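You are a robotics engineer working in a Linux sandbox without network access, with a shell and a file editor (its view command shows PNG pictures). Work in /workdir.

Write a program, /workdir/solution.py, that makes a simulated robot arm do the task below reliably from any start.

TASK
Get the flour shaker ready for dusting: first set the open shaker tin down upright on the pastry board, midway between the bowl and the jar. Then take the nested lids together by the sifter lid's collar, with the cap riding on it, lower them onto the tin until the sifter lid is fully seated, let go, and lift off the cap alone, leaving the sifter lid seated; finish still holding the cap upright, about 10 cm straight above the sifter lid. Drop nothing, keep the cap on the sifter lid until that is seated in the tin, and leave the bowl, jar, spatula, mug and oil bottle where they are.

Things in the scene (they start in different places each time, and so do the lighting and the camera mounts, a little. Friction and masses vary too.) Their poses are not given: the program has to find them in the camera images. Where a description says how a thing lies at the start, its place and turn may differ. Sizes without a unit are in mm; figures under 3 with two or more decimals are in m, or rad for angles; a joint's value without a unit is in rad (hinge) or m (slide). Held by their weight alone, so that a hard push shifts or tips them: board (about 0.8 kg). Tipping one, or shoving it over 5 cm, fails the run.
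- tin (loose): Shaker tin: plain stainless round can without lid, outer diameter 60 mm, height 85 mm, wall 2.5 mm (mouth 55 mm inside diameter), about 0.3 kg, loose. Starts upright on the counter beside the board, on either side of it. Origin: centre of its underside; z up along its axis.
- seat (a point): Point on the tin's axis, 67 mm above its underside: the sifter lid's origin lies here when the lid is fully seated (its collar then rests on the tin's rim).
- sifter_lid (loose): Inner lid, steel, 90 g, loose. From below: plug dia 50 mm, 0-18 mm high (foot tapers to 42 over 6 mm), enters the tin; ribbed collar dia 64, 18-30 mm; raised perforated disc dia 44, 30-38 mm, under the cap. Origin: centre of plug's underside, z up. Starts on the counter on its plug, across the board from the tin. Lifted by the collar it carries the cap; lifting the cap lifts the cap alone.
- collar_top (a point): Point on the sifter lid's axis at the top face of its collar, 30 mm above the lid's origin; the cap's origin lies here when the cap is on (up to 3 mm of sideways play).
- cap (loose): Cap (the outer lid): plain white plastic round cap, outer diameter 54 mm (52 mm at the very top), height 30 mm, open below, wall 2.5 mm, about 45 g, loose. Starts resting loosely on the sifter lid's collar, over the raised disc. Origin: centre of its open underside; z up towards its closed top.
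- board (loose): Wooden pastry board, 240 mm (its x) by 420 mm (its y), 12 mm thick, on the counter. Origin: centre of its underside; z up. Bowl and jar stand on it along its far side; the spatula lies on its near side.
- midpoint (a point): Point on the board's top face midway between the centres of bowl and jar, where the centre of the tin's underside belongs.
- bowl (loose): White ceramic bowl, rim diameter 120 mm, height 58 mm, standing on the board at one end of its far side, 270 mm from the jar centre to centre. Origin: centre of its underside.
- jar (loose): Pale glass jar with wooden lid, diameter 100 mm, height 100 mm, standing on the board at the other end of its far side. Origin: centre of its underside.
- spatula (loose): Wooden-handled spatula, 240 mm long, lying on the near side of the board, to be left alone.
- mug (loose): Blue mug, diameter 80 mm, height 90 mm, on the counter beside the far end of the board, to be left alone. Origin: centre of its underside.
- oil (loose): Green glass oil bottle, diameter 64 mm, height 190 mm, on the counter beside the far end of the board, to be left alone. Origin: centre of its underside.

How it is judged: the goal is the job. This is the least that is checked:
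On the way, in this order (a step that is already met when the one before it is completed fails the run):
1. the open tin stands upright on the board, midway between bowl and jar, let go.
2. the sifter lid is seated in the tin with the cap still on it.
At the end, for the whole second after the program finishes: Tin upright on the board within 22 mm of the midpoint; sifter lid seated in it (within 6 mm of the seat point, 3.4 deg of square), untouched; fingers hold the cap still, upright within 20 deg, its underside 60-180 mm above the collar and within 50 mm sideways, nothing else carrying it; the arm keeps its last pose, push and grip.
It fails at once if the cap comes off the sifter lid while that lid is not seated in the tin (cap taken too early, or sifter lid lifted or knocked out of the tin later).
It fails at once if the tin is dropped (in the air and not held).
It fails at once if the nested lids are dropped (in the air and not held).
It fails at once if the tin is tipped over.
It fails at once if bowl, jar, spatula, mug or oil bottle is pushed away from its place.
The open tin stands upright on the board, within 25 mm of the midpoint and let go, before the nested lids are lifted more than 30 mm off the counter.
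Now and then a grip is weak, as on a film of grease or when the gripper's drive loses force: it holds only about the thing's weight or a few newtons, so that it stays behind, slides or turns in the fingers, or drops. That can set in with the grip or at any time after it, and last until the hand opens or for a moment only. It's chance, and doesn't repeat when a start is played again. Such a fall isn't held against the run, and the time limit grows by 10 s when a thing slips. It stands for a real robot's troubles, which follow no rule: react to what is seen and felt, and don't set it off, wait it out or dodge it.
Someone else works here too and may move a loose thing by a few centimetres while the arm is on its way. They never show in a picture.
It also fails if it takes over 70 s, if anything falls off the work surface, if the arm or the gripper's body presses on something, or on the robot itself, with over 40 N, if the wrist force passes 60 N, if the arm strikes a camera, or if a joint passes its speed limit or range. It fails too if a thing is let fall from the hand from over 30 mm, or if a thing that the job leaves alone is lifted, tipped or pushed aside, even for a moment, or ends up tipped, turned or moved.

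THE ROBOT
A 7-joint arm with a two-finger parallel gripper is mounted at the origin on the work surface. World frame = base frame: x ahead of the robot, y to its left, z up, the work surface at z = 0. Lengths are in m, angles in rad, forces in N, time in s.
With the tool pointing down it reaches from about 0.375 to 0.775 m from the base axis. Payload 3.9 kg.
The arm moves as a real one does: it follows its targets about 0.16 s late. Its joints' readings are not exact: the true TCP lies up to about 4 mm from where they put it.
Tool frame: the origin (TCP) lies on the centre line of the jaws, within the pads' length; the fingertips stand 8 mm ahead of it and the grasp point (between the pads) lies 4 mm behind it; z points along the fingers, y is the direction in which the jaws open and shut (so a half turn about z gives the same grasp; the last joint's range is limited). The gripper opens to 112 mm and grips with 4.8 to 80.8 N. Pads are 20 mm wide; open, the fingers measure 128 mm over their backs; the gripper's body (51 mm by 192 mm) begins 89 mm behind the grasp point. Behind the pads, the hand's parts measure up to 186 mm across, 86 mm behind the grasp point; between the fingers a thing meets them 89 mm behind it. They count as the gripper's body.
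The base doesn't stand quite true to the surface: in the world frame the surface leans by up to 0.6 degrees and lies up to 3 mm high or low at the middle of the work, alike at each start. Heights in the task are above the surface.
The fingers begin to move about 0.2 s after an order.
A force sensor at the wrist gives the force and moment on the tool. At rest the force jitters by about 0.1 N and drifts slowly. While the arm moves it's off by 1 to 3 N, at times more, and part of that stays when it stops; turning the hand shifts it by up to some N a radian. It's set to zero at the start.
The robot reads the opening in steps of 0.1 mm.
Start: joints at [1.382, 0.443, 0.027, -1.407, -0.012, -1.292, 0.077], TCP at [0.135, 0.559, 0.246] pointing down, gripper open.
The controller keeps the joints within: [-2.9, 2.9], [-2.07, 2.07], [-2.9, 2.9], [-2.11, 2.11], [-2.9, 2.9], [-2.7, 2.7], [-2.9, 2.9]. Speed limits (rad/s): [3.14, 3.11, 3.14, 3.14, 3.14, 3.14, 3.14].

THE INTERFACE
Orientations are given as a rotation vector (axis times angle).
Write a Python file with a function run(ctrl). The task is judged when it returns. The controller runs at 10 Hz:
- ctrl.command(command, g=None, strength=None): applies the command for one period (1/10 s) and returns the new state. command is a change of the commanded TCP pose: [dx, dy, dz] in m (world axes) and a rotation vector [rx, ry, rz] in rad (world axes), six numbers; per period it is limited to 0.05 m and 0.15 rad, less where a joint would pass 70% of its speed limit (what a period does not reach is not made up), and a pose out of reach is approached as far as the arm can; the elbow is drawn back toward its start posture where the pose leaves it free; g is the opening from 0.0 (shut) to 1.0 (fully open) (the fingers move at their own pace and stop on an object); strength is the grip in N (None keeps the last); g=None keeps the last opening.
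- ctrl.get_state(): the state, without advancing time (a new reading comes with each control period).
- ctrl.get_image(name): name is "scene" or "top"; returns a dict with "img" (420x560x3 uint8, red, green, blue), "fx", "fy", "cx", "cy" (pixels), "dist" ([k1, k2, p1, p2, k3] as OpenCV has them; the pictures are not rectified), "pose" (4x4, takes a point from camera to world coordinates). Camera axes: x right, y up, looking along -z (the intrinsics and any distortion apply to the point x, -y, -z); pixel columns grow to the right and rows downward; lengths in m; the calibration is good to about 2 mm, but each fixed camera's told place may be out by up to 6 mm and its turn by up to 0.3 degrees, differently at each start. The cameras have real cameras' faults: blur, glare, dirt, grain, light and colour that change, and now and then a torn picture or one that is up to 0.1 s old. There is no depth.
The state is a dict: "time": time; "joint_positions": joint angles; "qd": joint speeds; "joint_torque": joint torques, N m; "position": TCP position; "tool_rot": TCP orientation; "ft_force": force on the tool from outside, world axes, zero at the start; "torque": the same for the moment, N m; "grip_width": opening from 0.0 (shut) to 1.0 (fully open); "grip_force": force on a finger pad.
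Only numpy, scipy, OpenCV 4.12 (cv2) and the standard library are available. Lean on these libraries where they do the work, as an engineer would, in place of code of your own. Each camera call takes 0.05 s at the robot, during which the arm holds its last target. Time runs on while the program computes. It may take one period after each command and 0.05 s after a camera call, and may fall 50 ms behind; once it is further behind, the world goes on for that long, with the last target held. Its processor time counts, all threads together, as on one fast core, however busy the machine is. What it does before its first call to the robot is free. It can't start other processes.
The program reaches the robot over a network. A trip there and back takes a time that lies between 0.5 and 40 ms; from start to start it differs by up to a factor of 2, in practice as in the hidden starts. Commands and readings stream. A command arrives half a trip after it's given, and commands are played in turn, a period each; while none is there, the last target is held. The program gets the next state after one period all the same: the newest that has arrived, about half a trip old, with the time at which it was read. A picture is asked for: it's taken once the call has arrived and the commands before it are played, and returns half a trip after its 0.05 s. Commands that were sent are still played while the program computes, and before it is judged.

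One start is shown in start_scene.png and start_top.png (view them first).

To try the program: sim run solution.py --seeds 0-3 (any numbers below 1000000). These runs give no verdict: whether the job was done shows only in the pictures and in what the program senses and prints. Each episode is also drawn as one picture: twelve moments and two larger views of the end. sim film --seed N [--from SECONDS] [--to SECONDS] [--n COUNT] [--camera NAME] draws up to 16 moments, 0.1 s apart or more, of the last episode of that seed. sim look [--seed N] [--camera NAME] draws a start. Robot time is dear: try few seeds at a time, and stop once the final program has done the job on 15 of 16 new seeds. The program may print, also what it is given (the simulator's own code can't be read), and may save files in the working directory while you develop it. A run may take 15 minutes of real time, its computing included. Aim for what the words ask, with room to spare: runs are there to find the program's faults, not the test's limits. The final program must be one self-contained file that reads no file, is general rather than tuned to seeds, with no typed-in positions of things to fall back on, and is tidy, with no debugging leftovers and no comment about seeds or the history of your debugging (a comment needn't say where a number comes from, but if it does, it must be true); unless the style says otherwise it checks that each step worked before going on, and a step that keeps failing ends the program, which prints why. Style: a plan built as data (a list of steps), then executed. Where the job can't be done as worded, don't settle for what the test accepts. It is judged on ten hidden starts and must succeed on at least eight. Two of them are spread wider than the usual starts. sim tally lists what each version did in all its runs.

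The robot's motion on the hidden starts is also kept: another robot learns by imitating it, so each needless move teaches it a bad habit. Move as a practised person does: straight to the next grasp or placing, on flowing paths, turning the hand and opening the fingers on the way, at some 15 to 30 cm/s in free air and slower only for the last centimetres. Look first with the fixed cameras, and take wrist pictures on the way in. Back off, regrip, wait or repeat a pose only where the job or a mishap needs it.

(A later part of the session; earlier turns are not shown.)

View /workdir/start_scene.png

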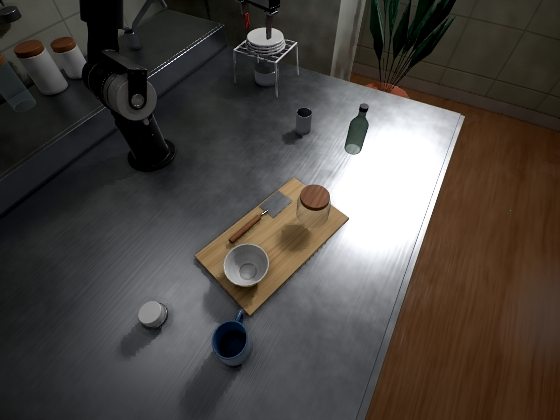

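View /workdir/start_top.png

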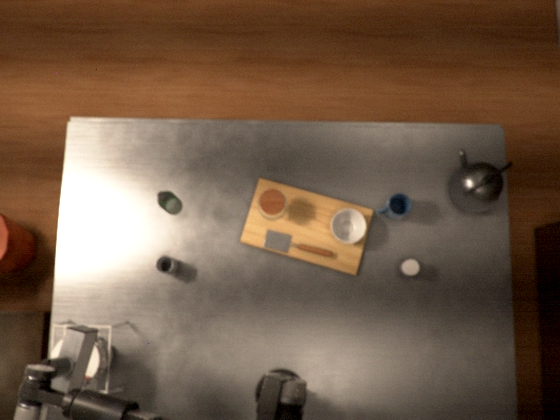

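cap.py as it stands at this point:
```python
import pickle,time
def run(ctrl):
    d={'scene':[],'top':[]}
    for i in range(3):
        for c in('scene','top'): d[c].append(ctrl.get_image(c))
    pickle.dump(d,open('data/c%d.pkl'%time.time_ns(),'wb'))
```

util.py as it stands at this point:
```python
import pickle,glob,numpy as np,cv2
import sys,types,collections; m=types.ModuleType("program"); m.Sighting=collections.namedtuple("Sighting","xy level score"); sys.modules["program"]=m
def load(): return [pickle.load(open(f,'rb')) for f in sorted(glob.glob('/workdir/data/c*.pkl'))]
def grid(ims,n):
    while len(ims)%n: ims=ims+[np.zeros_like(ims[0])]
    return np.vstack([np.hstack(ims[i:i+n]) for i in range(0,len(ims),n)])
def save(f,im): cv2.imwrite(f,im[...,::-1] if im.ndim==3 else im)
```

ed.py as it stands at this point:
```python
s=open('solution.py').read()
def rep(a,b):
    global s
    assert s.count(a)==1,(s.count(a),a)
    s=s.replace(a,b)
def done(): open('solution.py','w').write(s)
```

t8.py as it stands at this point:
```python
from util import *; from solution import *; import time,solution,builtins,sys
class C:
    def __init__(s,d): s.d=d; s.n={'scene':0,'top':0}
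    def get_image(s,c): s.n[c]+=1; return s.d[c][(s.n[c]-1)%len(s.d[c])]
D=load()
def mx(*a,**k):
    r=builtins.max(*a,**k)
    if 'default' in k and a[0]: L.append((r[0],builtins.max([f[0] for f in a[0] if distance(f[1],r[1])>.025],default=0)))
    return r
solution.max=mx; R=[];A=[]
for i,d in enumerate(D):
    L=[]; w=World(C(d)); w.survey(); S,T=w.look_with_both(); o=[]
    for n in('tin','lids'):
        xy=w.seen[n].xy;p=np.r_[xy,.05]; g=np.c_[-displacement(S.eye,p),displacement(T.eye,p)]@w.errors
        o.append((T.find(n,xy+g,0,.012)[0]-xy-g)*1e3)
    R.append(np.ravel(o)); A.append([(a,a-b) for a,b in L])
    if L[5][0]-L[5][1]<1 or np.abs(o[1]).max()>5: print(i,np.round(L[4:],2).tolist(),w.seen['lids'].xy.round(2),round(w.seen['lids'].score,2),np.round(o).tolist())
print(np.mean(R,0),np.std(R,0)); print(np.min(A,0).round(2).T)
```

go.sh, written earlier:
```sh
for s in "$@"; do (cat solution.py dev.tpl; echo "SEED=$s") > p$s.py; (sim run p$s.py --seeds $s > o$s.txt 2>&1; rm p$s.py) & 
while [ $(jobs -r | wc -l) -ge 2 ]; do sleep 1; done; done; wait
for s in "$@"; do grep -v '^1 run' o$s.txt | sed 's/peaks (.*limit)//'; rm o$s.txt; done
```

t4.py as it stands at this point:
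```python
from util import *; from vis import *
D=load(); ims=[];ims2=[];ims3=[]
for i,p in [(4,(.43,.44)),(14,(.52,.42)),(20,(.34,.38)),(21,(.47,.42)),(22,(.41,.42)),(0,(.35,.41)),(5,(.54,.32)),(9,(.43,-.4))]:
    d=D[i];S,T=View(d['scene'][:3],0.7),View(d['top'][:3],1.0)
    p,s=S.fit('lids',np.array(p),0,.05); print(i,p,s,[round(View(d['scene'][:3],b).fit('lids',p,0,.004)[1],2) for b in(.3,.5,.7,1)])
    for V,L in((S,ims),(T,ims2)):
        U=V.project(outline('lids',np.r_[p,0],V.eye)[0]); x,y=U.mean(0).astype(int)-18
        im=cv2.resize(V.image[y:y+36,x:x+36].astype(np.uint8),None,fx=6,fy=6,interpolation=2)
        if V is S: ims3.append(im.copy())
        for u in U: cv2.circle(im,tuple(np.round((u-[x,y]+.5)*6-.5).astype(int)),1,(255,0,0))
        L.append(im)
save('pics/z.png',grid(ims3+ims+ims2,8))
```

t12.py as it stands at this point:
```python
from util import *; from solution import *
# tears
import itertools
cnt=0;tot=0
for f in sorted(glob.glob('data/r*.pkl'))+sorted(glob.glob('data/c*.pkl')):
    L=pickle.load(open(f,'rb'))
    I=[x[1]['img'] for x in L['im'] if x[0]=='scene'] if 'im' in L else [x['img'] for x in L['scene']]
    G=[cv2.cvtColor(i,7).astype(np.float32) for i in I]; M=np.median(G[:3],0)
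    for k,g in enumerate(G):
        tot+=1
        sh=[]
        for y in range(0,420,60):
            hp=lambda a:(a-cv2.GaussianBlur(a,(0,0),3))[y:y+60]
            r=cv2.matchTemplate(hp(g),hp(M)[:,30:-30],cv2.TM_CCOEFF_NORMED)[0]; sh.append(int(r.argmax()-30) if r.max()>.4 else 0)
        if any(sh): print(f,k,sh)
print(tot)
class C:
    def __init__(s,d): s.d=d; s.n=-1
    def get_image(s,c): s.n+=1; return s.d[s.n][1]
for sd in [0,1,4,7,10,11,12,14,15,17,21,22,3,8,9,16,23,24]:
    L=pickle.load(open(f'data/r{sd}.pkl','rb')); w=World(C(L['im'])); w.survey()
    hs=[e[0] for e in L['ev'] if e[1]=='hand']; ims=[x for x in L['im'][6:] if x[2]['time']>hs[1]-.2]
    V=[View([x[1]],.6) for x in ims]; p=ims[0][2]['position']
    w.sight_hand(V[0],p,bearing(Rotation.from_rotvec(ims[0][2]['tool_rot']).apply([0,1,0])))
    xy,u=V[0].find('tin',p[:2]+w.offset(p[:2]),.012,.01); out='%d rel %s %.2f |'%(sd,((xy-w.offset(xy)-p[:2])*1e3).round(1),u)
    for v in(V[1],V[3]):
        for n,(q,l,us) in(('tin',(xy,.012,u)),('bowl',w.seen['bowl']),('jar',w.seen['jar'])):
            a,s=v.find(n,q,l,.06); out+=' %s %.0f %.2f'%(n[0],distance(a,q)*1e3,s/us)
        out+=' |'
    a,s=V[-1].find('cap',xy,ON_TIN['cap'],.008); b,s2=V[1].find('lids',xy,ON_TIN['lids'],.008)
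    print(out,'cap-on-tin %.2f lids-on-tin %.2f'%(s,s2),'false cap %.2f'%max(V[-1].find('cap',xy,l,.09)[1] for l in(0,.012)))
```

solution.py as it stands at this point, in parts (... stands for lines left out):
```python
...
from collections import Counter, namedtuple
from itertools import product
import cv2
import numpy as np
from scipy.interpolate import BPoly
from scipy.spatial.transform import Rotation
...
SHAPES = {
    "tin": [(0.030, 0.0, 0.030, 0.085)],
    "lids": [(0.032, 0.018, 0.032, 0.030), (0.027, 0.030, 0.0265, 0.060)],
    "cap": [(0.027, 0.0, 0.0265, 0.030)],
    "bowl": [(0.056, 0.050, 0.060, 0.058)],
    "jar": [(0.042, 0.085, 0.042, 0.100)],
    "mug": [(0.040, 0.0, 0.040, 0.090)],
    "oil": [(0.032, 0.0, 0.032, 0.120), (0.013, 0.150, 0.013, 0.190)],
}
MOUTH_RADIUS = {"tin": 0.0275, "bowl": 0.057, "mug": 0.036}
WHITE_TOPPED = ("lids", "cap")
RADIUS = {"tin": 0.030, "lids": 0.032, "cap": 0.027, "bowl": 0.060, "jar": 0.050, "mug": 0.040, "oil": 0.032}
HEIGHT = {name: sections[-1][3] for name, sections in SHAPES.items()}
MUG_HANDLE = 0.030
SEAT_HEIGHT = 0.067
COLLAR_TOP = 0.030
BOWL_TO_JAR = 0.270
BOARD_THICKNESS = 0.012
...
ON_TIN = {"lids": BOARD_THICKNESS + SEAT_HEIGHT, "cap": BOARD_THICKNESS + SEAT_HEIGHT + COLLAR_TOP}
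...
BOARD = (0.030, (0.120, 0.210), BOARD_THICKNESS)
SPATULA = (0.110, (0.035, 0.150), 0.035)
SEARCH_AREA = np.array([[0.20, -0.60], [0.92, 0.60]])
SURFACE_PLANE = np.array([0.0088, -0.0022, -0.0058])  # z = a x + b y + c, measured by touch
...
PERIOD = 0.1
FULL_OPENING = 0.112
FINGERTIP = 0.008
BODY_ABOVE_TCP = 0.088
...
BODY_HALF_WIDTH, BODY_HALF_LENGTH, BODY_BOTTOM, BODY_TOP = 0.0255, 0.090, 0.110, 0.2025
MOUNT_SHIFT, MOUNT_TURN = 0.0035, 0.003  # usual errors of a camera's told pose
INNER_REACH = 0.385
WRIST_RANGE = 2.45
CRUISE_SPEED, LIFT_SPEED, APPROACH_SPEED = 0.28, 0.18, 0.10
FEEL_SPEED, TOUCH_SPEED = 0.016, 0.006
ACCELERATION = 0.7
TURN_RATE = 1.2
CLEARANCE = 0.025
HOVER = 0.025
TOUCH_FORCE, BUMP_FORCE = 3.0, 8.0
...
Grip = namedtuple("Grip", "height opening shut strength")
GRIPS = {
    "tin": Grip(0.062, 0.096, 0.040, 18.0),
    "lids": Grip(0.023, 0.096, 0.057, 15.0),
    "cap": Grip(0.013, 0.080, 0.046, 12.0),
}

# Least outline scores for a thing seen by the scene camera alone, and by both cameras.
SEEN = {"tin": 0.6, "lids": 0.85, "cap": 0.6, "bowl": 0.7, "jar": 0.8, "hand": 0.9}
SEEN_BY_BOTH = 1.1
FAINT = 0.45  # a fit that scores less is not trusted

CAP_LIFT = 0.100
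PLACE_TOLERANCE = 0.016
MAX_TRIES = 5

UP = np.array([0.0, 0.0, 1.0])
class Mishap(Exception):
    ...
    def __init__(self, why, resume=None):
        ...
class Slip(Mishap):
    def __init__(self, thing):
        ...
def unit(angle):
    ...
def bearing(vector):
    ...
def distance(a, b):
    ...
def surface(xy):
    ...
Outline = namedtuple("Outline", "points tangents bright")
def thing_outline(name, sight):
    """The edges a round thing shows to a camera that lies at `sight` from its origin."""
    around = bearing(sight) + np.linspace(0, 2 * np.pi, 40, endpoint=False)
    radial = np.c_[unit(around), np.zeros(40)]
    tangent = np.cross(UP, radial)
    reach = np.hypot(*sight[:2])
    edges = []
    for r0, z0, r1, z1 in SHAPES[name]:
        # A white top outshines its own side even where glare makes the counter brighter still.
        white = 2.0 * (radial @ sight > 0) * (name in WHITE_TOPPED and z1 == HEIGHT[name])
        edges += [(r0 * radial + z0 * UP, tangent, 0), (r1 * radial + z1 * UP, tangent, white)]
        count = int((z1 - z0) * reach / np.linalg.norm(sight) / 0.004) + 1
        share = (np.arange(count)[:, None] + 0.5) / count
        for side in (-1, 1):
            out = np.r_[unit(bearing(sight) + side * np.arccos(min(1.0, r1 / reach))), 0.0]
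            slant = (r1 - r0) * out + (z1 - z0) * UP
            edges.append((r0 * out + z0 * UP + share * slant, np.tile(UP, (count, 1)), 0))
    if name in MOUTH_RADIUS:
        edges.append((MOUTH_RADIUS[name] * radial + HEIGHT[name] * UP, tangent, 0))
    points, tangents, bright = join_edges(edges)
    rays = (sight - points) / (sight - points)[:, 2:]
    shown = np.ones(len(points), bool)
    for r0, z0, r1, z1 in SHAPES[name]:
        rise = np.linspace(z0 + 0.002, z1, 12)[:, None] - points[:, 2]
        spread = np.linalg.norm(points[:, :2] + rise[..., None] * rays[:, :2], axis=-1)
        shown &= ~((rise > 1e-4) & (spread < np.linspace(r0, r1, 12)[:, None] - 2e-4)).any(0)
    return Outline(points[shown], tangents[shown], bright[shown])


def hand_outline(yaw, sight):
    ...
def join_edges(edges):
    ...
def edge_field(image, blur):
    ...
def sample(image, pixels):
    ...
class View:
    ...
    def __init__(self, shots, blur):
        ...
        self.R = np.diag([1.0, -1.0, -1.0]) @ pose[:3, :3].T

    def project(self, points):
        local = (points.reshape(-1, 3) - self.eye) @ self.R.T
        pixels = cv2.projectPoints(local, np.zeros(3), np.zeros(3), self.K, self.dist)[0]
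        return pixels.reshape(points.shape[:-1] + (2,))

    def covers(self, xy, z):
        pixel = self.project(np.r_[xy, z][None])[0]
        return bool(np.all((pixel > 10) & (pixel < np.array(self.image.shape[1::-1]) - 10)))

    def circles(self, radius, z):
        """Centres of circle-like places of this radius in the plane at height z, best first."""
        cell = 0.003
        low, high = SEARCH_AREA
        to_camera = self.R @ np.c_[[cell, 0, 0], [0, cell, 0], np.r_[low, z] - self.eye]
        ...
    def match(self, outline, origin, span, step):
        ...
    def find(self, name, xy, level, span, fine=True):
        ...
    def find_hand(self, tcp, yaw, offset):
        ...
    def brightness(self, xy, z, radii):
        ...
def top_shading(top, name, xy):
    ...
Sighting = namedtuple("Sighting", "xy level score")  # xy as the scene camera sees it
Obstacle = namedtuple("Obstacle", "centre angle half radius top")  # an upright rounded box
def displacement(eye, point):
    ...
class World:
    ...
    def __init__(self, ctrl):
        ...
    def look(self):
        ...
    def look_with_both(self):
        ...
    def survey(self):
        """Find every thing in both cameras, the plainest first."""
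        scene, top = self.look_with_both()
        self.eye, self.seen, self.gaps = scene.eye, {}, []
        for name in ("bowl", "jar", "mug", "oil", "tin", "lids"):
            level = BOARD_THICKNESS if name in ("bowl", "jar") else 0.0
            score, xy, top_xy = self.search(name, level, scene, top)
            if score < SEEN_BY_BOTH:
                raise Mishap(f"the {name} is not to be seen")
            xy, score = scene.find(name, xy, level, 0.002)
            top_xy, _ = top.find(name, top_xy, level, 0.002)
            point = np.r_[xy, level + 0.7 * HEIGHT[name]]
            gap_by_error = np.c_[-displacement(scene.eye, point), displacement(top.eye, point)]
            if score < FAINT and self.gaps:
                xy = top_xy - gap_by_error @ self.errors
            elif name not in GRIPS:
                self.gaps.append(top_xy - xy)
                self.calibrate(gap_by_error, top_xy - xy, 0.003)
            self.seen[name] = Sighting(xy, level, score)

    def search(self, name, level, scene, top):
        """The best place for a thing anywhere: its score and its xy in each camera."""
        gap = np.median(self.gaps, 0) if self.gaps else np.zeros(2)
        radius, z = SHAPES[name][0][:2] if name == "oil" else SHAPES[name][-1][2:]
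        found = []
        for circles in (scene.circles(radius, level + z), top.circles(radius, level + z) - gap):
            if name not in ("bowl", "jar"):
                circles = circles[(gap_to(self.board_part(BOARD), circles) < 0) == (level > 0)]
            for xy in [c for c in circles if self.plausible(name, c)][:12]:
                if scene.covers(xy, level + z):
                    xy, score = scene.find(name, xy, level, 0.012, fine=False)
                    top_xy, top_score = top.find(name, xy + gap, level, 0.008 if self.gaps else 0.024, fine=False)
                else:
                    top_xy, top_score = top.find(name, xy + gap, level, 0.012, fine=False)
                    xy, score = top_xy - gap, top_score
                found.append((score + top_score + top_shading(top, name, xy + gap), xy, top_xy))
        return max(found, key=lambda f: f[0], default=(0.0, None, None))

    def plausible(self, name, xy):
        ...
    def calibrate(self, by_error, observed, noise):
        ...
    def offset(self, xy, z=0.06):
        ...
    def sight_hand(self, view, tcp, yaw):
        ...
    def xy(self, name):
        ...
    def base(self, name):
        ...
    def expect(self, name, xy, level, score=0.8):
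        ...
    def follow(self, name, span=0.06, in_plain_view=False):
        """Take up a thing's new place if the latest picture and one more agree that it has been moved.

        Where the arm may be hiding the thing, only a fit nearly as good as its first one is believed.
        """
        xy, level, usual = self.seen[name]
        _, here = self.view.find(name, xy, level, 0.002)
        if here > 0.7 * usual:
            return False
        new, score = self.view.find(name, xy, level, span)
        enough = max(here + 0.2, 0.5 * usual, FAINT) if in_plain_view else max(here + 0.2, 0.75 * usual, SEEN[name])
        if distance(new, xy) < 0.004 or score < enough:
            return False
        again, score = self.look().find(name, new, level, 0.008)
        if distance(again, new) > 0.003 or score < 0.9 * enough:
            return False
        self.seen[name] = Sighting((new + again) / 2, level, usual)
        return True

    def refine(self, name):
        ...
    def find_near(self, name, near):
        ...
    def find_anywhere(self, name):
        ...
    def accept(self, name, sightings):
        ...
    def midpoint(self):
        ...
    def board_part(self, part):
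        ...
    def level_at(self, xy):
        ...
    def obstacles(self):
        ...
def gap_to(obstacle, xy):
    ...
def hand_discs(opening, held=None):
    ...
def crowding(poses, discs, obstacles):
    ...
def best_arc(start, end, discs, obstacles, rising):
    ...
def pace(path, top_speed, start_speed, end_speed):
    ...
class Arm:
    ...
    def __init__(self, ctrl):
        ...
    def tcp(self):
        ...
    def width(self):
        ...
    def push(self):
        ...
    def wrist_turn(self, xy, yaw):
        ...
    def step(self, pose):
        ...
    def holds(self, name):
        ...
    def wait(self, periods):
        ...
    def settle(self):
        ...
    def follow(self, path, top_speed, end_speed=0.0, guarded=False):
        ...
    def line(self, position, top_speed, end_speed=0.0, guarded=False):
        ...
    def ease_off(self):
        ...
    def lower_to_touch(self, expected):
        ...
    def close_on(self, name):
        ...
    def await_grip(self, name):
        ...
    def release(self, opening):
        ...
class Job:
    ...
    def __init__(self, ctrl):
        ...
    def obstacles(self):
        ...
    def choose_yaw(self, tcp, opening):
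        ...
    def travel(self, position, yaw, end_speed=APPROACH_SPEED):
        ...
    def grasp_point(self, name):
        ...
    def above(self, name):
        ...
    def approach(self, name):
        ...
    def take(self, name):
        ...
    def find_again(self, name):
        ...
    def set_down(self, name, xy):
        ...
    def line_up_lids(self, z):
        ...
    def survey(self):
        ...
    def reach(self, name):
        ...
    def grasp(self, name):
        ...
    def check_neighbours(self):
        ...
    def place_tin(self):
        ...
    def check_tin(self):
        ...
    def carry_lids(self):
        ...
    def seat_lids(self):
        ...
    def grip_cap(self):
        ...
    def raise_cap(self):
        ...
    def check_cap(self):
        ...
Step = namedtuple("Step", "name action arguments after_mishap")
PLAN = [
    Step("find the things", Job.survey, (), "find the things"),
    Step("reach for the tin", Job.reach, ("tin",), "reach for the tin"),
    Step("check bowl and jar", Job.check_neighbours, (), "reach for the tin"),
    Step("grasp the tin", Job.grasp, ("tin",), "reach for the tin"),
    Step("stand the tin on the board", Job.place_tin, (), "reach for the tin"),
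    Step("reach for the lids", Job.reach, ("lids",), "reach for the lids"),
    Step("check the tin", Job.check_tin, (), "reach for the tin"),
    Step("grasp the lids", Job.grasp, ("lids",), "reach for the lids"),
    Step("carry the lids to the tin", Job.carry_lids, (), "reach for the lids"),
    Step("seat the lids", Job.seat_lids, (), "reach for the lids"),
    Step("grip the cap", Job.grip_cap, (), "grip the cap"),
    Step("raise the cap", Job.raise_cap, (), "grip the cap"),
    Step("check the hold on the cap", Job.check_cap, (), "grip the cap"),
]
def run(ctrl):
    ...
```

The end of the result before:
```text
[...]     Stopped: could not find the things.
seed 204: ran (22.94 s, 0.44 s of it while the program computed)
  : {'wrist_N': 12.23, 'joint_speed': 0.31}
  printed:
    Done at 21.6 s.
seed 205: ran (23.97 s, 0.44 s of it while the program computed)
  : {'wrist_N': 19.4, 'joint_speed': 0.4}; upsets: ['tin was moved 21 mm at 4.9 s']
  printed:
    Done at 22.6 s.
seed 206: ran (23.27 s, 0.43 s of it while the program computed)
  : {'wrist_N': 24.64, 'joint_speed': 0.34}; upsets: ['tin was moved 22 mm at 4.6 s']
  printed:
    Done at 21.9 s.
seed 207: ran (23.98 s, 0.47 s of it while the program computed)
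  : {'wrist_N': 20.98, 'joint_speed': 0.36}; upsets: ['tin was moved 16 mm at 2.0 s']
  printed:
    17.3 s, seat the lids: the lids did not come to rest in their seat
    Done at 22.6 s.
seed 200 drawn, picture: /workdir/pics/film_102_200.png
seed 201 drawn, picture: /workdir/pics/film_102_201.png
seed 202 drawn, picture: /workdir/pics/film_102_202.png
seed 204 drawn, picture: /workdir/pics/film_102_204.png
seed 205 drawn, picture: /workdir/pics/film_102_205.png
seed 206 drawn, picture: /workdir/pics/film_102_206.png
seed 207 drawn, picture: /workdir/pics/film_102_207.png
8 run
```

```bash
cd /workdir; sim run cap.py --seeds 203 | tail -1; cat > t15.py <<'E'
from util import *; from solution import *
class C:
    def __init__(s,d): s.d=d; s.n={'scene':0,'top':0}
    def get_image(s,c): s.n[c]+=1; return s.d[c][(s.n[c]-1)%len(s.d[c])]
d=load()[-1]; w=World(C(d))
try: w.survey()
except Mishap as e: print(e)
print(w.seen); S,T=w.look_with_both(); print(w.search('oil',0,S,T))
save('pics/z.png',cv2.resize(np.hstack([S.image,T.image]).astype(np.uint8),None,fx=1.5,fy=1.5))
E
python3 t15.py
cat > crop.py <<'E'
from util import *; import sys
ims=[]
for s in sys.argv[1:]:
    f=sorted(glob.glob(f'pics/film_*_{s}.png'),key=lambda f:int(f.split('_')[1]))[-1]; im=cv2.imread(f)[675:,600:][20:400,150:480,::-1]
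    im=cv2.resize(im,None,fx=1.4,fy=1.4,interpolation=2); cv2.putText(im,s,(3,25),0,.8,(0,255,0),2); ims.append(im)
save('pics/e.png',grid(ims,4))
E
python3 crop.py 200 201 202 204 205 206 207
```

View /workdir/pics/z.png

View /workdir/pics/e.png

```text
1 run
the oil is not to be seen
{'bowl': Sighting(xy=array([0.6296, 0.2014]), level=0.012, score=0.559819757938385), 'jar': Sighting(xy=array([ 0.6208, -0.062 ]), level=0.012, score=1.2579594850540161), 'mug': Sighting(xy=array([ 0.6864, -0.3002]), level=0.0, score=1.022440791130066)}
(0.9079516977071762, array([0.6664, 0.3712]), array([0.657, 0.39 ]))
```

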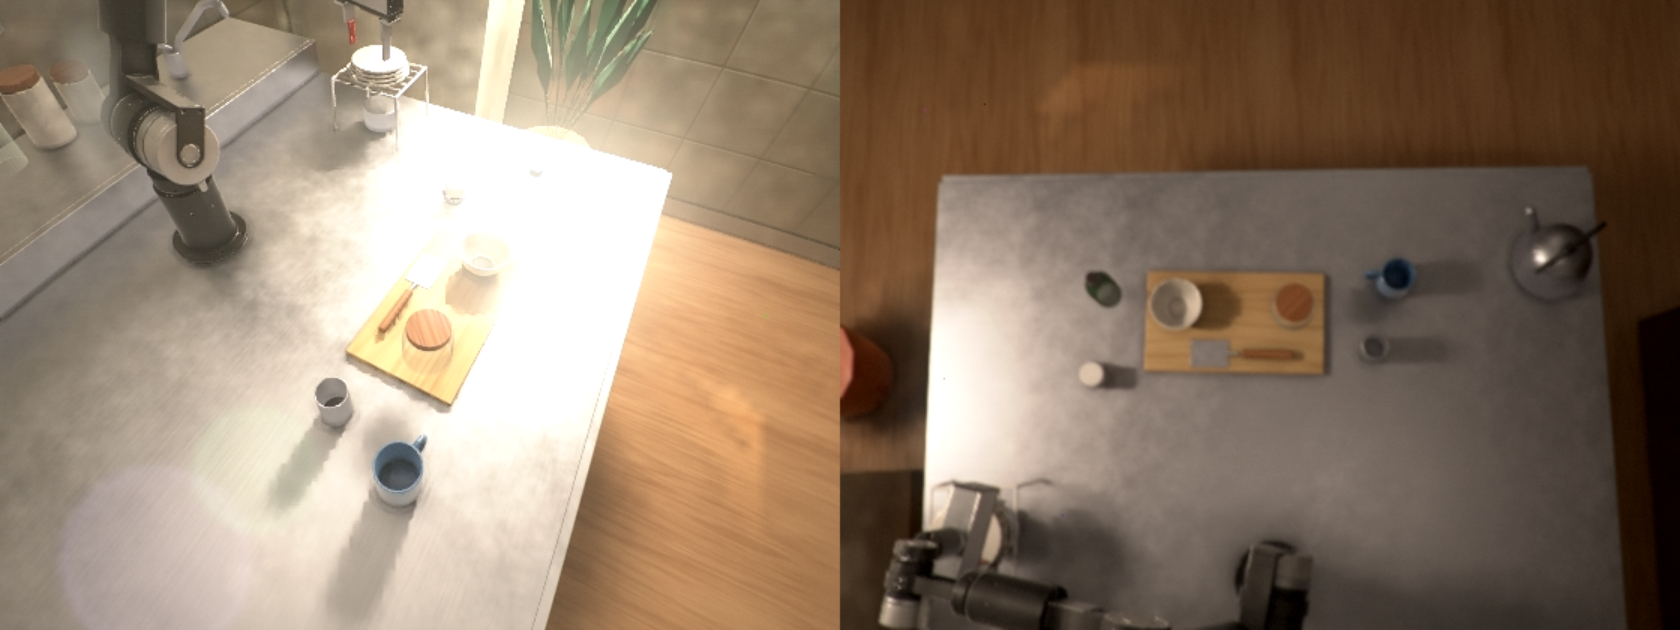

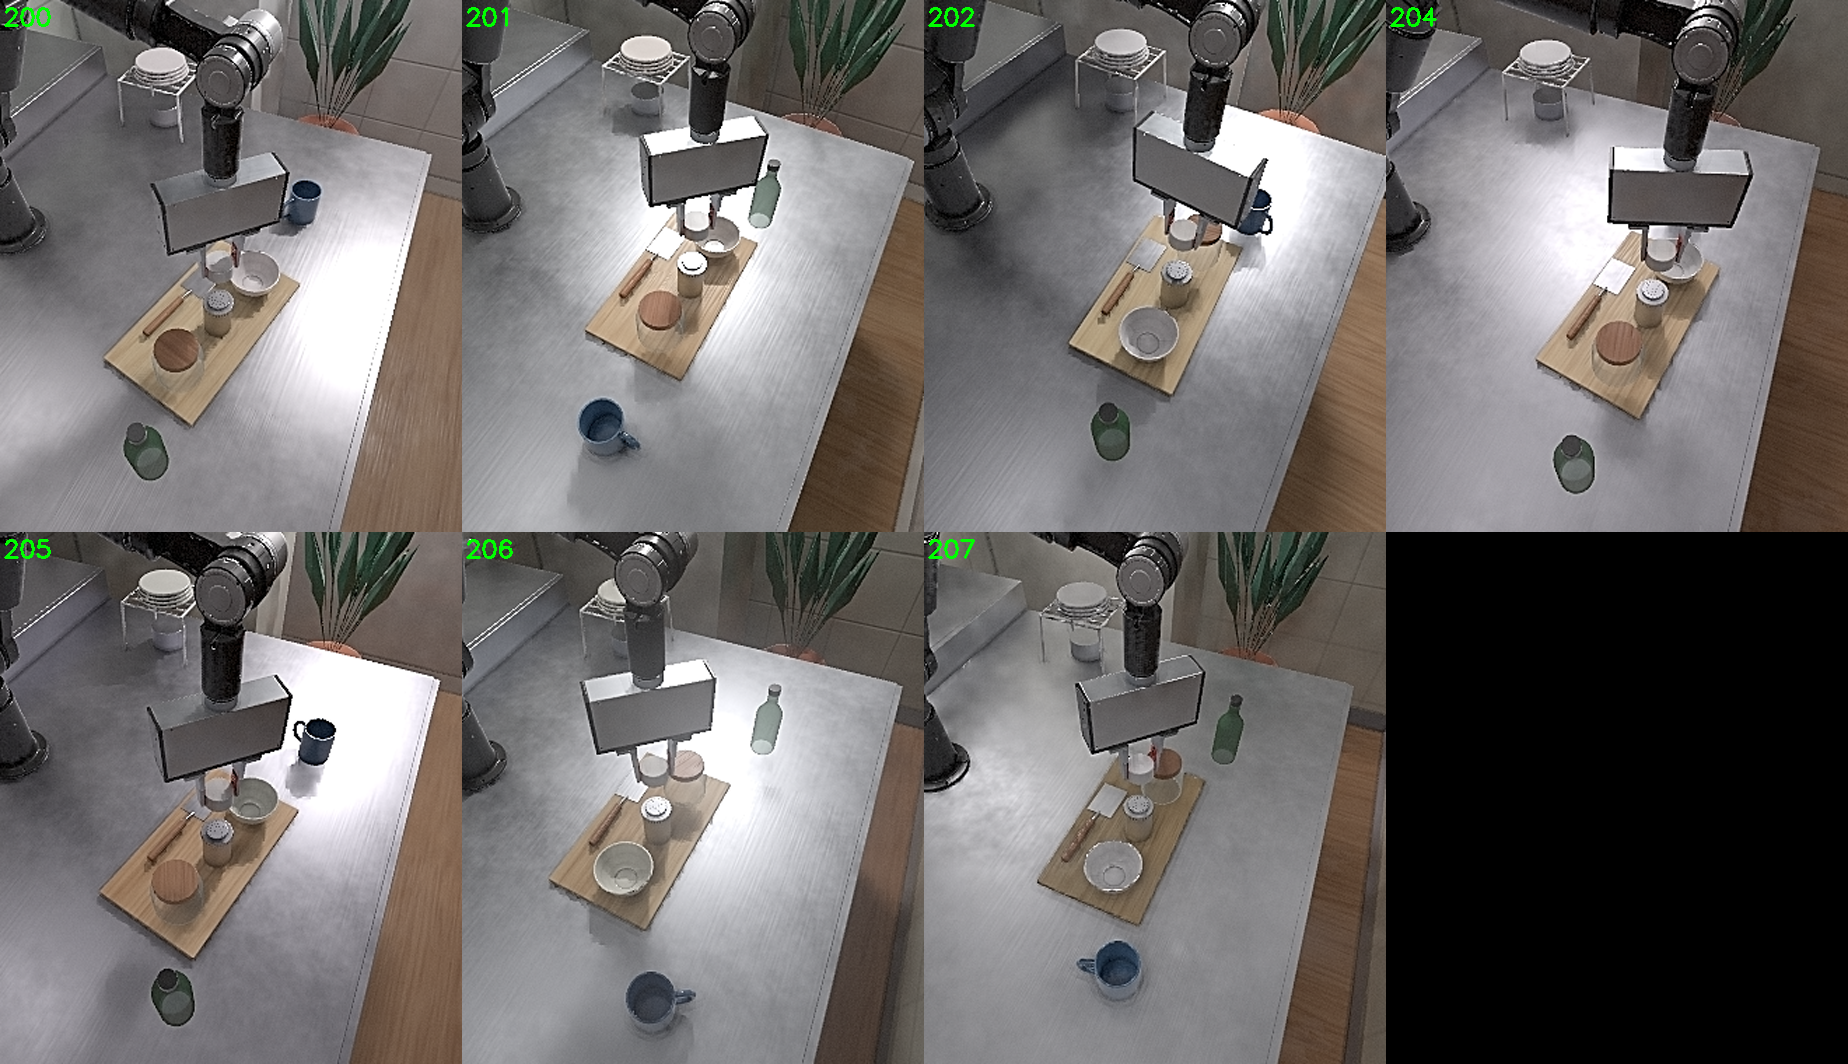

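```bash
cd /workdir; python3 - <<'E'
import ed
from ed import *
rep('''    def covers(self, xy, z):
        pixel = self.project(np.r_[xy, z][None])[0]
        return bool(np.all((pixel > 10) & (pixel < np.array(self.image.shape[1::-1]) - 10)))
''','''    def shows(self, xy, z):
        """Whether a place is within the picture and not washed out by glare."""
        pixel = self.project(np.r_[xy, z][None])[0]
        inside = np.all((pixel > 10) & (pixel < np.array(self.image.shape[1::-1]) - 10))
        return inside and self.brightness(xy, z, [0.01, 0.02]) < 3 * 240
''')
rep('''                if scene.covers(xy, level + z):
                    xy, score = scene.find(name, xy, level, 0.012, fine=False)
                    top_xy, top_score = top.find(name, xy + gap, level, 0.008 if self.gaps else 0.024, fine=False)
                else:
                    top_xy, top_score = top.find(name, xy + gap, level, 0.012, fine=False)
                    xy, score = top_xy - gap, top_score
''','''                fit, score = scene.find(name, xy, level, 0.012, fine=False)
                if score > CLEAR or scene.shows(xy, level + HEIGHT[name] / 2):
                    xy = fit
                    top_xy, top_score = top.find(name, xy + gap, level, 0.008 if self.gaps else 0.024, fine=False)
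                else:  # the top camera has to speak for both
                    top_xy, top_score = top.find(name, xy + gap, level, 0.012, fine=False)
                    xy, score = top_xy - gap, max(score, 0.7 * top_score)
''')
rep('''            if score < FAINT and self.gaps:
                xy = top_xy - gap_by_error @ self.errors
            elif''','''            if score < (FAINT if scene.shows(xy, level + HEIGHT[name] / 2) else CLEAR):
                top_only[name] = top_xy, gap_by_error
            elif''')
rep('''            self.seen[name] = Sighting(xy, level, score)

    def search''','''            self.seen[name] = Sighting(xy, level, score)
        for name, (top_xy, gap_by_error) in top_only.items():
            self.seen[name] = self.seen[name]._replace(xy=top_xy - gap_by_error @ self.errors)

    def search''')
rep("scene.eye, {}, []\n","scene.eye, {}, []\n        top_only = {}\n")
rep("FAINT = 0.45  # a fit that scores less is not trusted","FAINT, CLEAR = 0.45, 0.75  # a fit is not trusted below the first score, nor in glare below the second")
done()
E
OMP_NUM_THREADS=1 python3 t8.py | cut -c1-200; python3 t15.py;  bash go.sh 203 207
```

```text
5 [[2.3499999046325684, 1.2100000381469727], [3.2300000190734863, 0.8999999761581421]] [0.54 0.32] 1.38 [[2.0, 5.0], [5.0, 6.0]]
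14 [[1.840000033378601, 1.3899999856948853], [2.2200000286102295, 1.0499999523162842]] [0.52 0.42] 1.29 [[1.0, -4.0], [6.0, 2.0]]
20 [[2.140000104904175, 1.3799999952316284], [2.2899999618530273, 1.0700000524520874]] [0.34 0.38] 1.33 [[-2.0, 14.0], [5.0, 6.0]]
21 [[2.200000047683716, 1.7400000095367432], [1.809999942779541, 1.2200000286102295]] [0.45 0.49] 1.22 [[-2.0, -0.0], [0.0, -2.0]]
24 [[2.309999942779541, 1.5499999523162842], [1.8799999952316284, 1.0]] [0.53 0.48] 0.95 [[-2.0, -3.0], [-0.0, -1.0]]
30 [[2.2200000286102295, 1.2400000095367432], [1.6399999856948853, 1.25]] [0.4 0.4] 0.89 [[1.0, 2.0], [2.0, 4.0]]
35 [[2.119999885559082, 1.2100000381469727], [1.3300000429153442, 1.0]] [0.4  0.41] 0.65 [[-4.0, -1.0], [-3.0, 5.0]]
48 [[2.069999933242798, 1.399999976158142], [2.319999933242798, 1.059999942779541]] [0.49 0.31] 1.4 [[-1.0, -1.0], [2.0, 7.0]]
49 [[2.1600000858306885, 1.159999966621399], [1.8600000143051147, 1.1100000143051147]] [0.51 0.34] 1.05 [[-4.0, -4.0], [-2.0, 5.0]]
51 [[2.1700000762939453, 1.1699999570846558], [2.4600000381469727, 1.0800000429153442]] [0.5  0.36] 1.35 [[2.0, 1.0], [6.0, 3.0]]
60 [[2.1600000858306885, 1.2300000190734863], [2.5899999141693115, 1.1200000047683716]] [0.45 0.36] 0.9 [[-1.0, -1.0], [3.0, 6.0]]
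64 [[2.0899999141693115, 1.4299999475479126], [2.309999942779541, 1.440000057220459]] [0.47 0.4 ] 0.24 [[-1.0, -2.0], [-0.0, 0.0]]
[-0.59692308  0.52923077  1.13846154  1.23076923] [3.3378929  5.04751952 1.78779557 2.58783682]
[[1.85 1.7  1.55 1.36 1.66 1.33]
 [0.44 0.39 0.54 0.65 0.45 0.33]]
{'bowl': Sighting(xy=array([0.62978897, 0.20513635]), level=0.012, score=0.20125657320022583), 'jar': Sighting(xy=array([ 0.6208, -0.0622]), level=0.012, score=1.260398030281067), 'mug': Sighting(xy=array([ 0.6864, -0.3002]), level=0.0, score=1.02291738986969), 'oil': Sighting(xy=array([0.66433996, 0.37365782]), level=0.0, score=0.07520850002765656), 'tin': Sighting(xy=array([ 0.5236, -0.2432]), level=0.0, score=1.038127064704895), 'lids': Sighting(xy=array([0.47286027, 0.40476616]), level=0.0, score=0.2351732701063156)}
(0.6703797876834869, array([0.4638, 0.3344]), array([0.456, 0.348]))
seed 203: ran (30.87 s, 0.69 s of it while the program computed)
  : {'wrist_N': 12.63, 'joint_speed': 0.3}; upsets: ['tin was moved 23 mm at 4.2 s']
  printed:
      [0.9] {'tin': [0.52, -0.24], 'lids': [0.47, 0.41]} [0.62, 0.08]
      [4.8] MOVED tin [ 508.8 -218. ]
      [6.1] hand [ 4.2 -4. ] pred [ 3.1 -4.4] 1.91
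      [6.8] grip tin 60.4 [ 507.6 -219.1   60.3] yaw 21 q7 -2.3
      [10.0] touch True -1.0 [622.4  78.3  72.5] [-0.5  0.8  5.4]
      [10.4] hand [ 4.4 -6.3] pred [ 3.7 -5.9] 1.22
      [13.6] hand [ 6.7 -8.8] pred [ 5.6 -8.8] 1.31
      [14.3] grip lids 63.6 [466.9 412.8  21.1] yaw 21 q7 -1.1
      [14.6] weak lids 8.8 63.7 [464.5 410.7  22.3] [ 0.4 -1.4 -1.8]
      [14.7] weak lids 1.7 62.6 [464.2 410.4  33.4] [-0.2  0.3 -1. ]
    14.8 s, carry the lids to the tin: the lids slipped out of the fingers
      [15.5] near False ()
      [15.6] near False ()
      [18.1] near False ()
      [21.8] hand [ 7.7 -8.9] pred [ 6.2 -8.9] 1.53
      [22.5] grip lids 63.6 [465.6 410.6  20.4] yaw -4 q7 -0.7
      [26.8] touch True 0.3 [624.2  76.  101.8] [-1.2  0.6  4.6]
      [28.2] grip cap 52.6 [624.5  76.2 121.9] yaw -4 q7 -1.3
    Done at 29.5 s.
seed 203 drawn, picture: /workdir/pics/film_104_203.png
seed 207: ran (23.96 s, 0.48 s of it while the program computed)
  : {'wrist_N': 10.39, 'joint_speed': 0.36}; upsets: ['tin was moved 16 mm at 2.0 s']
  printed:
      [1.0] {'tin': [0.44, 0.44], 'lids': [0.47, -0.42]} [0.57, 0.02]
      [2.9] MOVED tin [453.1 445.6]
      [4.0] hand [ 4.2 -4.8] pred [ 3.8 -2.2] 2.32
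      [4.8] grip tin 58.5 [452.3 447.1  59. ] yaw -4 q7 -0.7
      [8.2] touch True -0.0 [568.1  23.2  73.1] [-1.1  0.3  3.8]
      [8.7] hand [-1.5 -2.6] pred [ 2.6 -2.6] 2.0
      [11.2] MOVED lids [ 480.2 -417.3]
      [12.4] hand [-5.4 -1.9] pred [-1.3 -0.8] 1.63
      [13.1] grip lids 63.6 [ 482.3 -416.    21.5] yaw -79 q7 -0.9
      [16.6] touch True 14.7 [568.6  25.6 115.8] [-0.8 -1.   7.8]
    17.2 s, seat the lids: the lids did not come to rest in their seat
      [19.9] touch True -2.1 [576.8  12.   99.1] [-1.9  0.6  6.8]
      [21.3] grip cap 52.8 [570.8  19.2 121.2] yaw -134 q7 0.9
    Done at 22.6 s.
seed 207 drawn, picture: /workdir/pics/film_105_207.png
```

```bash
cd /workdir; cat > t16.py <<'E'
from util import *; from solution import *
L=pickle.load(open('data/r207.pkl','rb')); ims=[]
for n,sh,s in L['im']:
    if 10.5<s['time']<12.6:
        V=View([sh],.6); print(s['time'],s['position'],V.find('lids',np.array([.47,-.42]),0,.002),V.find('lids',np.array([.47,-.42]),0,.04))
        ims.append(cv2.resize(sh['img'][220:400,50:250],None,fx=3,fy=3,interpolation=2))
save('pics/z.png',np.hstack(ims))
E
python3 t16.py
```

View /workdir/pics/z.png

```text
11.125 [ 0.46614508 -0.410675    0.10652335] (array([ 0.4676, -0.416 ]), 0.5980457067489624) (array([ 0.4786, -0.4182]), 0.9930872917175293)
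11.2083 [ 0.46680439 -0.41329956  0.09916607] (array([ 0.468 , -0.4168]), 0.5816279053688049) (array([ 0.479 , -0.4186]), 1.0072095394134521)
12.4 [ 0.48007427 -0.41688671  0.02268034] (array([ 0.474 , -0.4216]), 0.2604805529117584) (array([ 0.4794, -0.4178]), 0.8515526652336121)
```

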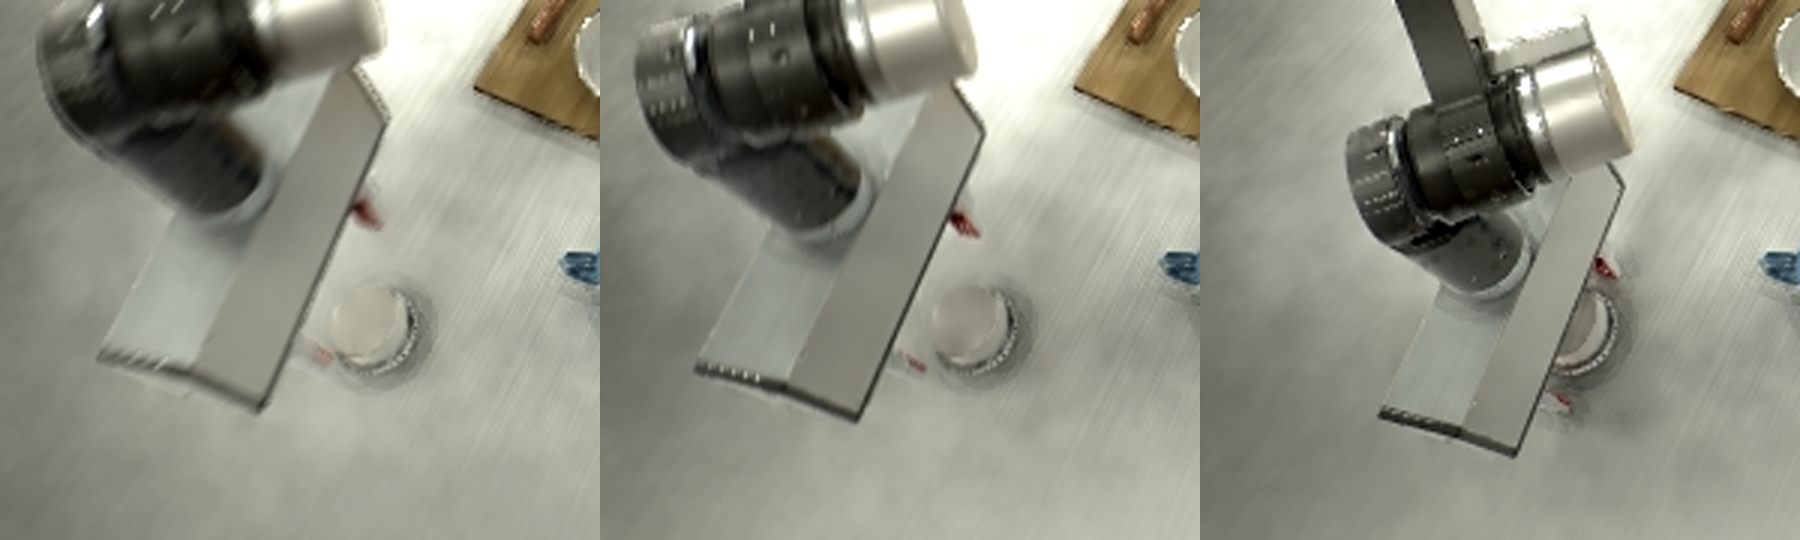

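```bash
cd /workdir; cat > t17.py <<'E'
from util import *; import re
src=open('solution.py').read()
src=src.replace("white = 2.0 * (radial @ sight > 0) * (name in WHITE_TOPPED and z1 == HEIGHT[name])","wh=(name in WHITE_TOPPED and z1 == HEIGHT[name]); near=radial@sight>0; white=wh*np.where(near,W[0],W[1])").replace("(r0 * radial + z0 * UP, tangent, 0)","(r0 * radial + z0 * UP, tangent, wh*W[2])")
W=[2,0,0]; exec(src)
class C:
    def __init__(s,l): s.l=l; s.n=-1
    def get_image(s,c): s.n+=1; return s.l[s.n]
cases=[]
for i,d in enumerate(load()):
    w=World(C([d[c][k] for k in range(3) for c in('scene','top')])); w.survey()
    if w.seen['lids'].score>.5: cases.append(('c%d'%i,View(d['scene'][:1],.6),w.seen['lids'].xy))
for f in sorted(glob.glob('data/r*.pkl')):
    L=pickle.load(open(f,'rb')); w=World(C([x[1] for x in L['im']])); w.survey(); p=w.seen['lids'].xy
    if w.seen['lids'].score<.5: continue
    x=[x for x in L['im'][6:] if distance(x[2]['position'][:2],p)<.04][0]; cases.append((f[5:-4],View([x[1]],.6),p))
def margin(V,p):
    o=np.r_[p,surface(p)]; ol=thing_outline('lids',V.eye-o); t=V.match(ol,o,.003,.001)[1]
    f=max(V.match(ol,o+np.r_[dx,dy,0],.004,.002)[1] for dx in np.arange(-3,4)*.011 for dy in np.arange(-3,4)*.011 if abs(dx)+abs(dy)>0)
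    return t,t-f
for w_ in([2,0,0],[1,1,0],[1,0,0],[1,0,1],[1.5,0,1],[1,.3,1],[1.5,.3,1.5],[1,0,.5],[1.5,.5,1],[1,.5,.5]):
    W[:]=w_; m=np.array([margin(V,p) for _,V,p in cases]); k=np.argsort(m[:,1])[:6]
    print(w_,'score min %.2f med %.2f'%(m[:,0].min(),np.median(m[:,0])),[(cases[i][0],round(float(m[i,1]),2)) for i in k])
E
OMP_NUM_THREADS=1 python3 t17.py
```

```text
[2, 0, 0] score min 0.60 med 1.36 [('r207', -0.38), ('c35', -0.02), ('r12', 0.11), ('c61', 0.15), ('c30', 0.17), ('c43', 0.17)]
[1, 1, 0] score min 0.49 med 1.38 [('r207', -0.2), ('c35', -0.04), ('c43', 0.09), ('c30', 0.1), ('c24', 0.12), ('c25', 0.13)]
[1, 0, 0] score min 0.49 med 1.11 [('r207', -0.2), ('c35', -0.13), ('c43', 0.05), ('c30', 0.08), ('r12', 0.13), ('c24', 0.13)]
[1, 0, 1] score min 0.50 med 1.29 [('r207', -0.04), ('c30', 0.05), ('c35', 0.08), ('c43', 0.09), ('c22', 0.16), ('c60', 0.17)]
[1.5, 0, 1] score min 0.58 med 1.39 [('r207', -0.13), ('c30', 0.08), ('c35', 0.13), ('c43', 0.15), ('c22', 0.19), ('c60', 0.2)]
[1, 0.3, 1] score min 0.50 med 1.37 [('r207', -0.05), ('c30', 0.05), ('c43', 0.09), ('c35', 0.1), ('c39', 0.13), ('c22', 0.16)]
[1.5, 0.3, 1.5] score min 0.55 med 1.57 [('r207', -0.05), ('c30', 0.08), ('c39', 0.09), ('c43', 0.09), ('c35', 0.14), ('c22', 0.19)]
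[1, 0, 0.5] score min 0.51 med 1.19 [('r207', -0.12), ('c35', -0.02), ('c30', 0.05), ('c43', 0.1), ('c22', 0.17), ('c25', 0.18)]
[1.5, 0.5, 1] score min 0.58 med 1.53 [('r207', -0.13), ('c30', 0.09), ('c35', 0.14), ('c43', 0.15), ('c39', 0.16), ('c60', 0.19)]
[1, 0.5, 0.5] score min 0.51 med 1.33 [('r207', -0.12), ('c35', 0.02), ('c30', 0.06), ('c43', 0.1), ('c25', 0.16), ('c60', 0.17)]
```

```bash
cd /workdir; python3 - <<'E'
import ed
from ed import *
rep("""        # A white top outshines its own side even where glare makes the counter brighter still.
        white = 2.0 * (radial @ sight > 0) * (name in WHITE_TOPPED and z1 == HEIGHT[name])
        edges += [(r0 * radial + z0 * UP, tangent, 0), (r1 * radial + z1 * UP, tangent, white)]""","""        # Toward the camera the cap darkens from top to side to collar; its far edge may lie against glare.
        white = 1.25 * (radial @ sight > 0) * (name in WHITE_TOPPED and z1 == HEIGHT[name])
        edges += [(r0 * radial + z0 * UP, tangent, white), (r1 * radial + z1 * UP, tangent, white)]""")
rep("""        enough = max(here + 0.2, 0.5 * usual, FAINT) if in_plain_view else max(here + 0.2, 0.75 * usual, SEEN[name])
""","""        enough = max(here + 0.25, max(0.5 * usual, FAINT) if in_plain_view else max(0.75 * usual, SEEN[name]))
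""")
done()
E
OMP_NUM_THREADS=1 python3 t8.py | cut -c1-200
cat > t18.py <<'E'
from util import *; from solution import *
class C:
    def __init__(s,l): s.l=l; s.n=-1
    def get_image(s,c): s.n+=1; return s.l[s.n]
for f in sorted(glob.glob('data/r*.pkl')):
    L=pickle.load(open(f,'rb')); w=World(C([x[1] for x in L['im']])); w.survey(); out=f[5:-4]
    for n in('tin','lids'):
        p,l,u=w.seen[n]; X=[x for x in L['im'][6:] if distance(x[2]['position'][:2],p)<.06]
        bot=[x for x in X if x[2]['position'][2]<.07][0]
        for x,sp in((X[0],.06),(bot,.04))[:1+(n=='lids')]:
            V=View([x[1]],.6); h=V.find(n,p,0,.002)[1]; q,s=V.find(n,p,0,sp)
            if distance(p,q)>.004: out+=' | %s %s d%.0f here %.2f new %.2f usual %.2f'%(n,'hover' if sp>.05 else 'low',distance(p,q)*1e3,h,s,u)+(' ACCEPT' if h<.7*u and s>max(h+.25,max(.5*u,.45) if sp>.05 else max(.75*u,SEEN[n])) else '')
    x=L['im'][-1]; V=View([x[1]],.6); t=x[2]['position']
    if t[2]>.2:
        o=V.find_hand(t,bearing(Rotation.from_rotvec(x[2]['tool_rot']).apply([0,1,0])),np.zeros(2))[0]; c=t[:2]+o
        q,s=V.find('cap',c,t[2]-.013-surface(c),.016); q2,s2=V.find('cap',c,ON_TIN['cap'],.024)
        out+=' || sag %.0f %.2f bare %.0f %.2f'%((q-c)@unit(bearing(V.eye-t))*1e3,s,distance(q2,c)*1e3,s2)
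    print(out)
E
OMP_NUM_THREADS=1 python3 t18.py
```

```text
4 [[2.109999895095825, 1.0800000429153442], [2.299999952316284, 0.9900000095367432]] [0.43 0.44] 1.02 [[-1.0, -1.0], [3.0, 10.0]]
5 [[2.3499999046325684, 1.2100000381469727], [3.4100000858306885, 1.0]] [0.54 0.32] 1.41 [[2.0, 5.0], [6.0, 6.0]]
14 [[1.840000033378601, 1.3899999856948853], [2.2899999618530273, 1.1299999952316284]] [0.52 0.42] 1.23 [[1.0, -4.0], [6.0, 3.0]]
20 [[2.140000104904175, 1.3799999952316284], [2.359999895095825, 1.2100000381469727]] [0.34 0.38] 1.25 [[-2.0, 14.0], [2.0, 8.0]]
21 [[2.200000047683716, 1.7400000095367432], [1.6399999856948853, 1.409999966621399]] [0.45 0.49] 1.06 [[-2.0, -0.0], [1.0, -0.0]]
24 [[2.309999942779541, 1.5499999523162842], [1.8600000143051147, 1.159999966621399]] [0.53 0.48] 0.85 [[-2.0, -3.0], [4.0, 4.0]]
30 [[2.2200000286102295, 1.2400000095367432], [1.6399999856948853, 1.3700000047683716]] [0.4 0.4] 0.79 [[1.0, 2.0], [2.0, 10.0]]
35 [[2.119999885559082, 1.2100000381469727], [1.3300000429153442, 1.149999976158142]] [0.4  0.41] 0.59 [[-4.0, -1.0], [0.0, 5.0]]
37 [[2.049999952316284, 1.190000057220459], [2.0899999141693115, 0.8500000238418579]] [0.58 0.42] 0.81 [[-0.0, -1.0], [2.0, 7.0]]
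45 [[2.4000000953674316, 1.2200000286102295], [3.450000047683716, 1.0299999713897705]] [ 0.5  -0.43] 1.56 [[-9.0, -14.0], [2.0, -6.0]]
46 [[1.9900000095367432, 1.440000057220459], [2.0999999046325684, 0.949999988079071]] [0.38 0.41] 1.18 [[-4.0, -3.0], [0.0, 5.0]]
48 [[2.069999933242798, 1.399999976158142], [2.390000104904175, 0.9900000095367432]] [0.49 0.31] 1.32 [[-1.0, -1.0], [2.0, 8.0]]
49 [[2.1600000858306885, 1.159999966621399], [1.7200000286102295, 0.949999988079071]] [0.51 0.34] 0.83 [[-4.0, -4.0], [0.0, 8.0]]
51 [[2.1700000762939453, 1.1699999570846558], [2.5899999141693115, 1.0399999618530273]] [0.5  0.36] 1.32 [[2.0, 1.0], [7.0, 6.0]]
58 [[1.9600000381469727, 1.2100000381469727], [3.0, 0.8100000023841858]] [0.4 0.4] 1.3 [[-2.0, -4.0], [-0.0, 6.0]]
60 [[2.1600000858306885, 1.2300000190734863], [2.509999990463257, 1.2200000286102295]] [0.45 0.36] 0.69 [[-1.0, -1.0], [2.0, 6.0]]
64 [[2.0899999141693115, 1.4299999475479126], [2.5399999618530273, 1.5700000524520874]] [0.47 0.41] 0.25 [[-1.0, -2.0], [0.0, -0.0]]
[-0.59692308  0.52923077  1.88307692  1.44615385] [3.3378929  5.04751952 1.51744413 3.63889573]
[[1.85 1.7  1.55 1.36 1.66 1.33]
 [0.44 0.39 0.54 0.65 0.45 0.18]]
r0 | lids low d11 here 0.53 new 0.66 usual 1.37 || sag -17 1.16 bare 7 1.14
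r1 || sag -1 1.22 bare 12 0.64
r10 | lids low d13 here 0.64 new 0.81 usual 1.46 || sag 1 0.67 bare 8 1.11
r11 || sag -23 1.34 bare 6 0.97
r12 || sag -14 0.82 bare 14 0.82
r14 || sag -18 1.05 bare 6 1.27
r15 || sag 19 0.53 bare 5 0.81
r16 | tin hover d19 here 0.20 new 0.74 usual 0.82 ACCEPT || sag -2 1.06 bare 5 1.02
r17 | lids low d10 here 0.74 new 0.90 usual 1.62 || sag -0 1.02 bare 7 1.28
r18 | tin hover d36 here -0.10 new 1.02 usual 1.05 ACCEPT || sag -2 0.65 bare 6 0.92
r19 | lids low d4 here 0.96 new 0.96 usual 1.25 || sag -0 0.77 bare 7 1.08
r203 | tin hover d23 here 0.38 new 0.98 usual 1.04 ACCEPT | lids hover d11 here 0.23 new 0.26 usual 0.25 | lids low d11 here 0.28 new 0.31 usual 0.25 || sag 4 0.82 bare 11 1.17
r207 | tin hover d16 here 0.31 new 1.03 usual 1.11 ACCEPT | lids low d11 here 0.56 new 0.79 usual 1.38 || sag 0 1.56 bare 7 1.03
r21 | lids low d12 here 0.43 new 0.56 usual 1.06 || sag 0 0.98 bare 8 1.31
r22 || sag -1 1.09 bare 6 1.15
r23 | tin hover d27 here -0.03 new 1.07 usual 1.23 ACCEPT | lids low d13 here 0.62 new 0.81 usual 1.47 || sag -21 1.48 bare 5 1.51
r24 | tin hover d34 here -0.14 new 1.24 usual 1.24 ACCEPT || sag -20 0.97 bare 5 1.69
r25 || sag -2 0.59 bare 3 1.04
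r26 || sag -3 1.26 bare 1 1.41
r27 | tin hover d33 here -0.09 new 0.99 usual 1.28 ACCEPT | lids low d12 here 0.82 new 0.89 usual 1.44 || sag -2 1.12 bare 5 1.17
r3 | tin hover d25 here 0.16 new 0.88 usual 0.97 ACCEPT || sag -3 0.86 bare 4 0.84
r4 || sag -0 1.01 bare 8 0.90
r7 | lids low d15 here 0.76 new 0.85 usual 1.52
r8 | tin hover d14 here 0.41 new 1.16 usual 1.19 ACCEPT | lids low d13 here 0.85 new 0.94 usual 1.46 || sag -1 0.80 bare 7 1.19
r9 | tin hover d22 here 0.10 new 1.20 usual 1.21 ACCEPT || sag -22 0.58 bare 6 1.26
```

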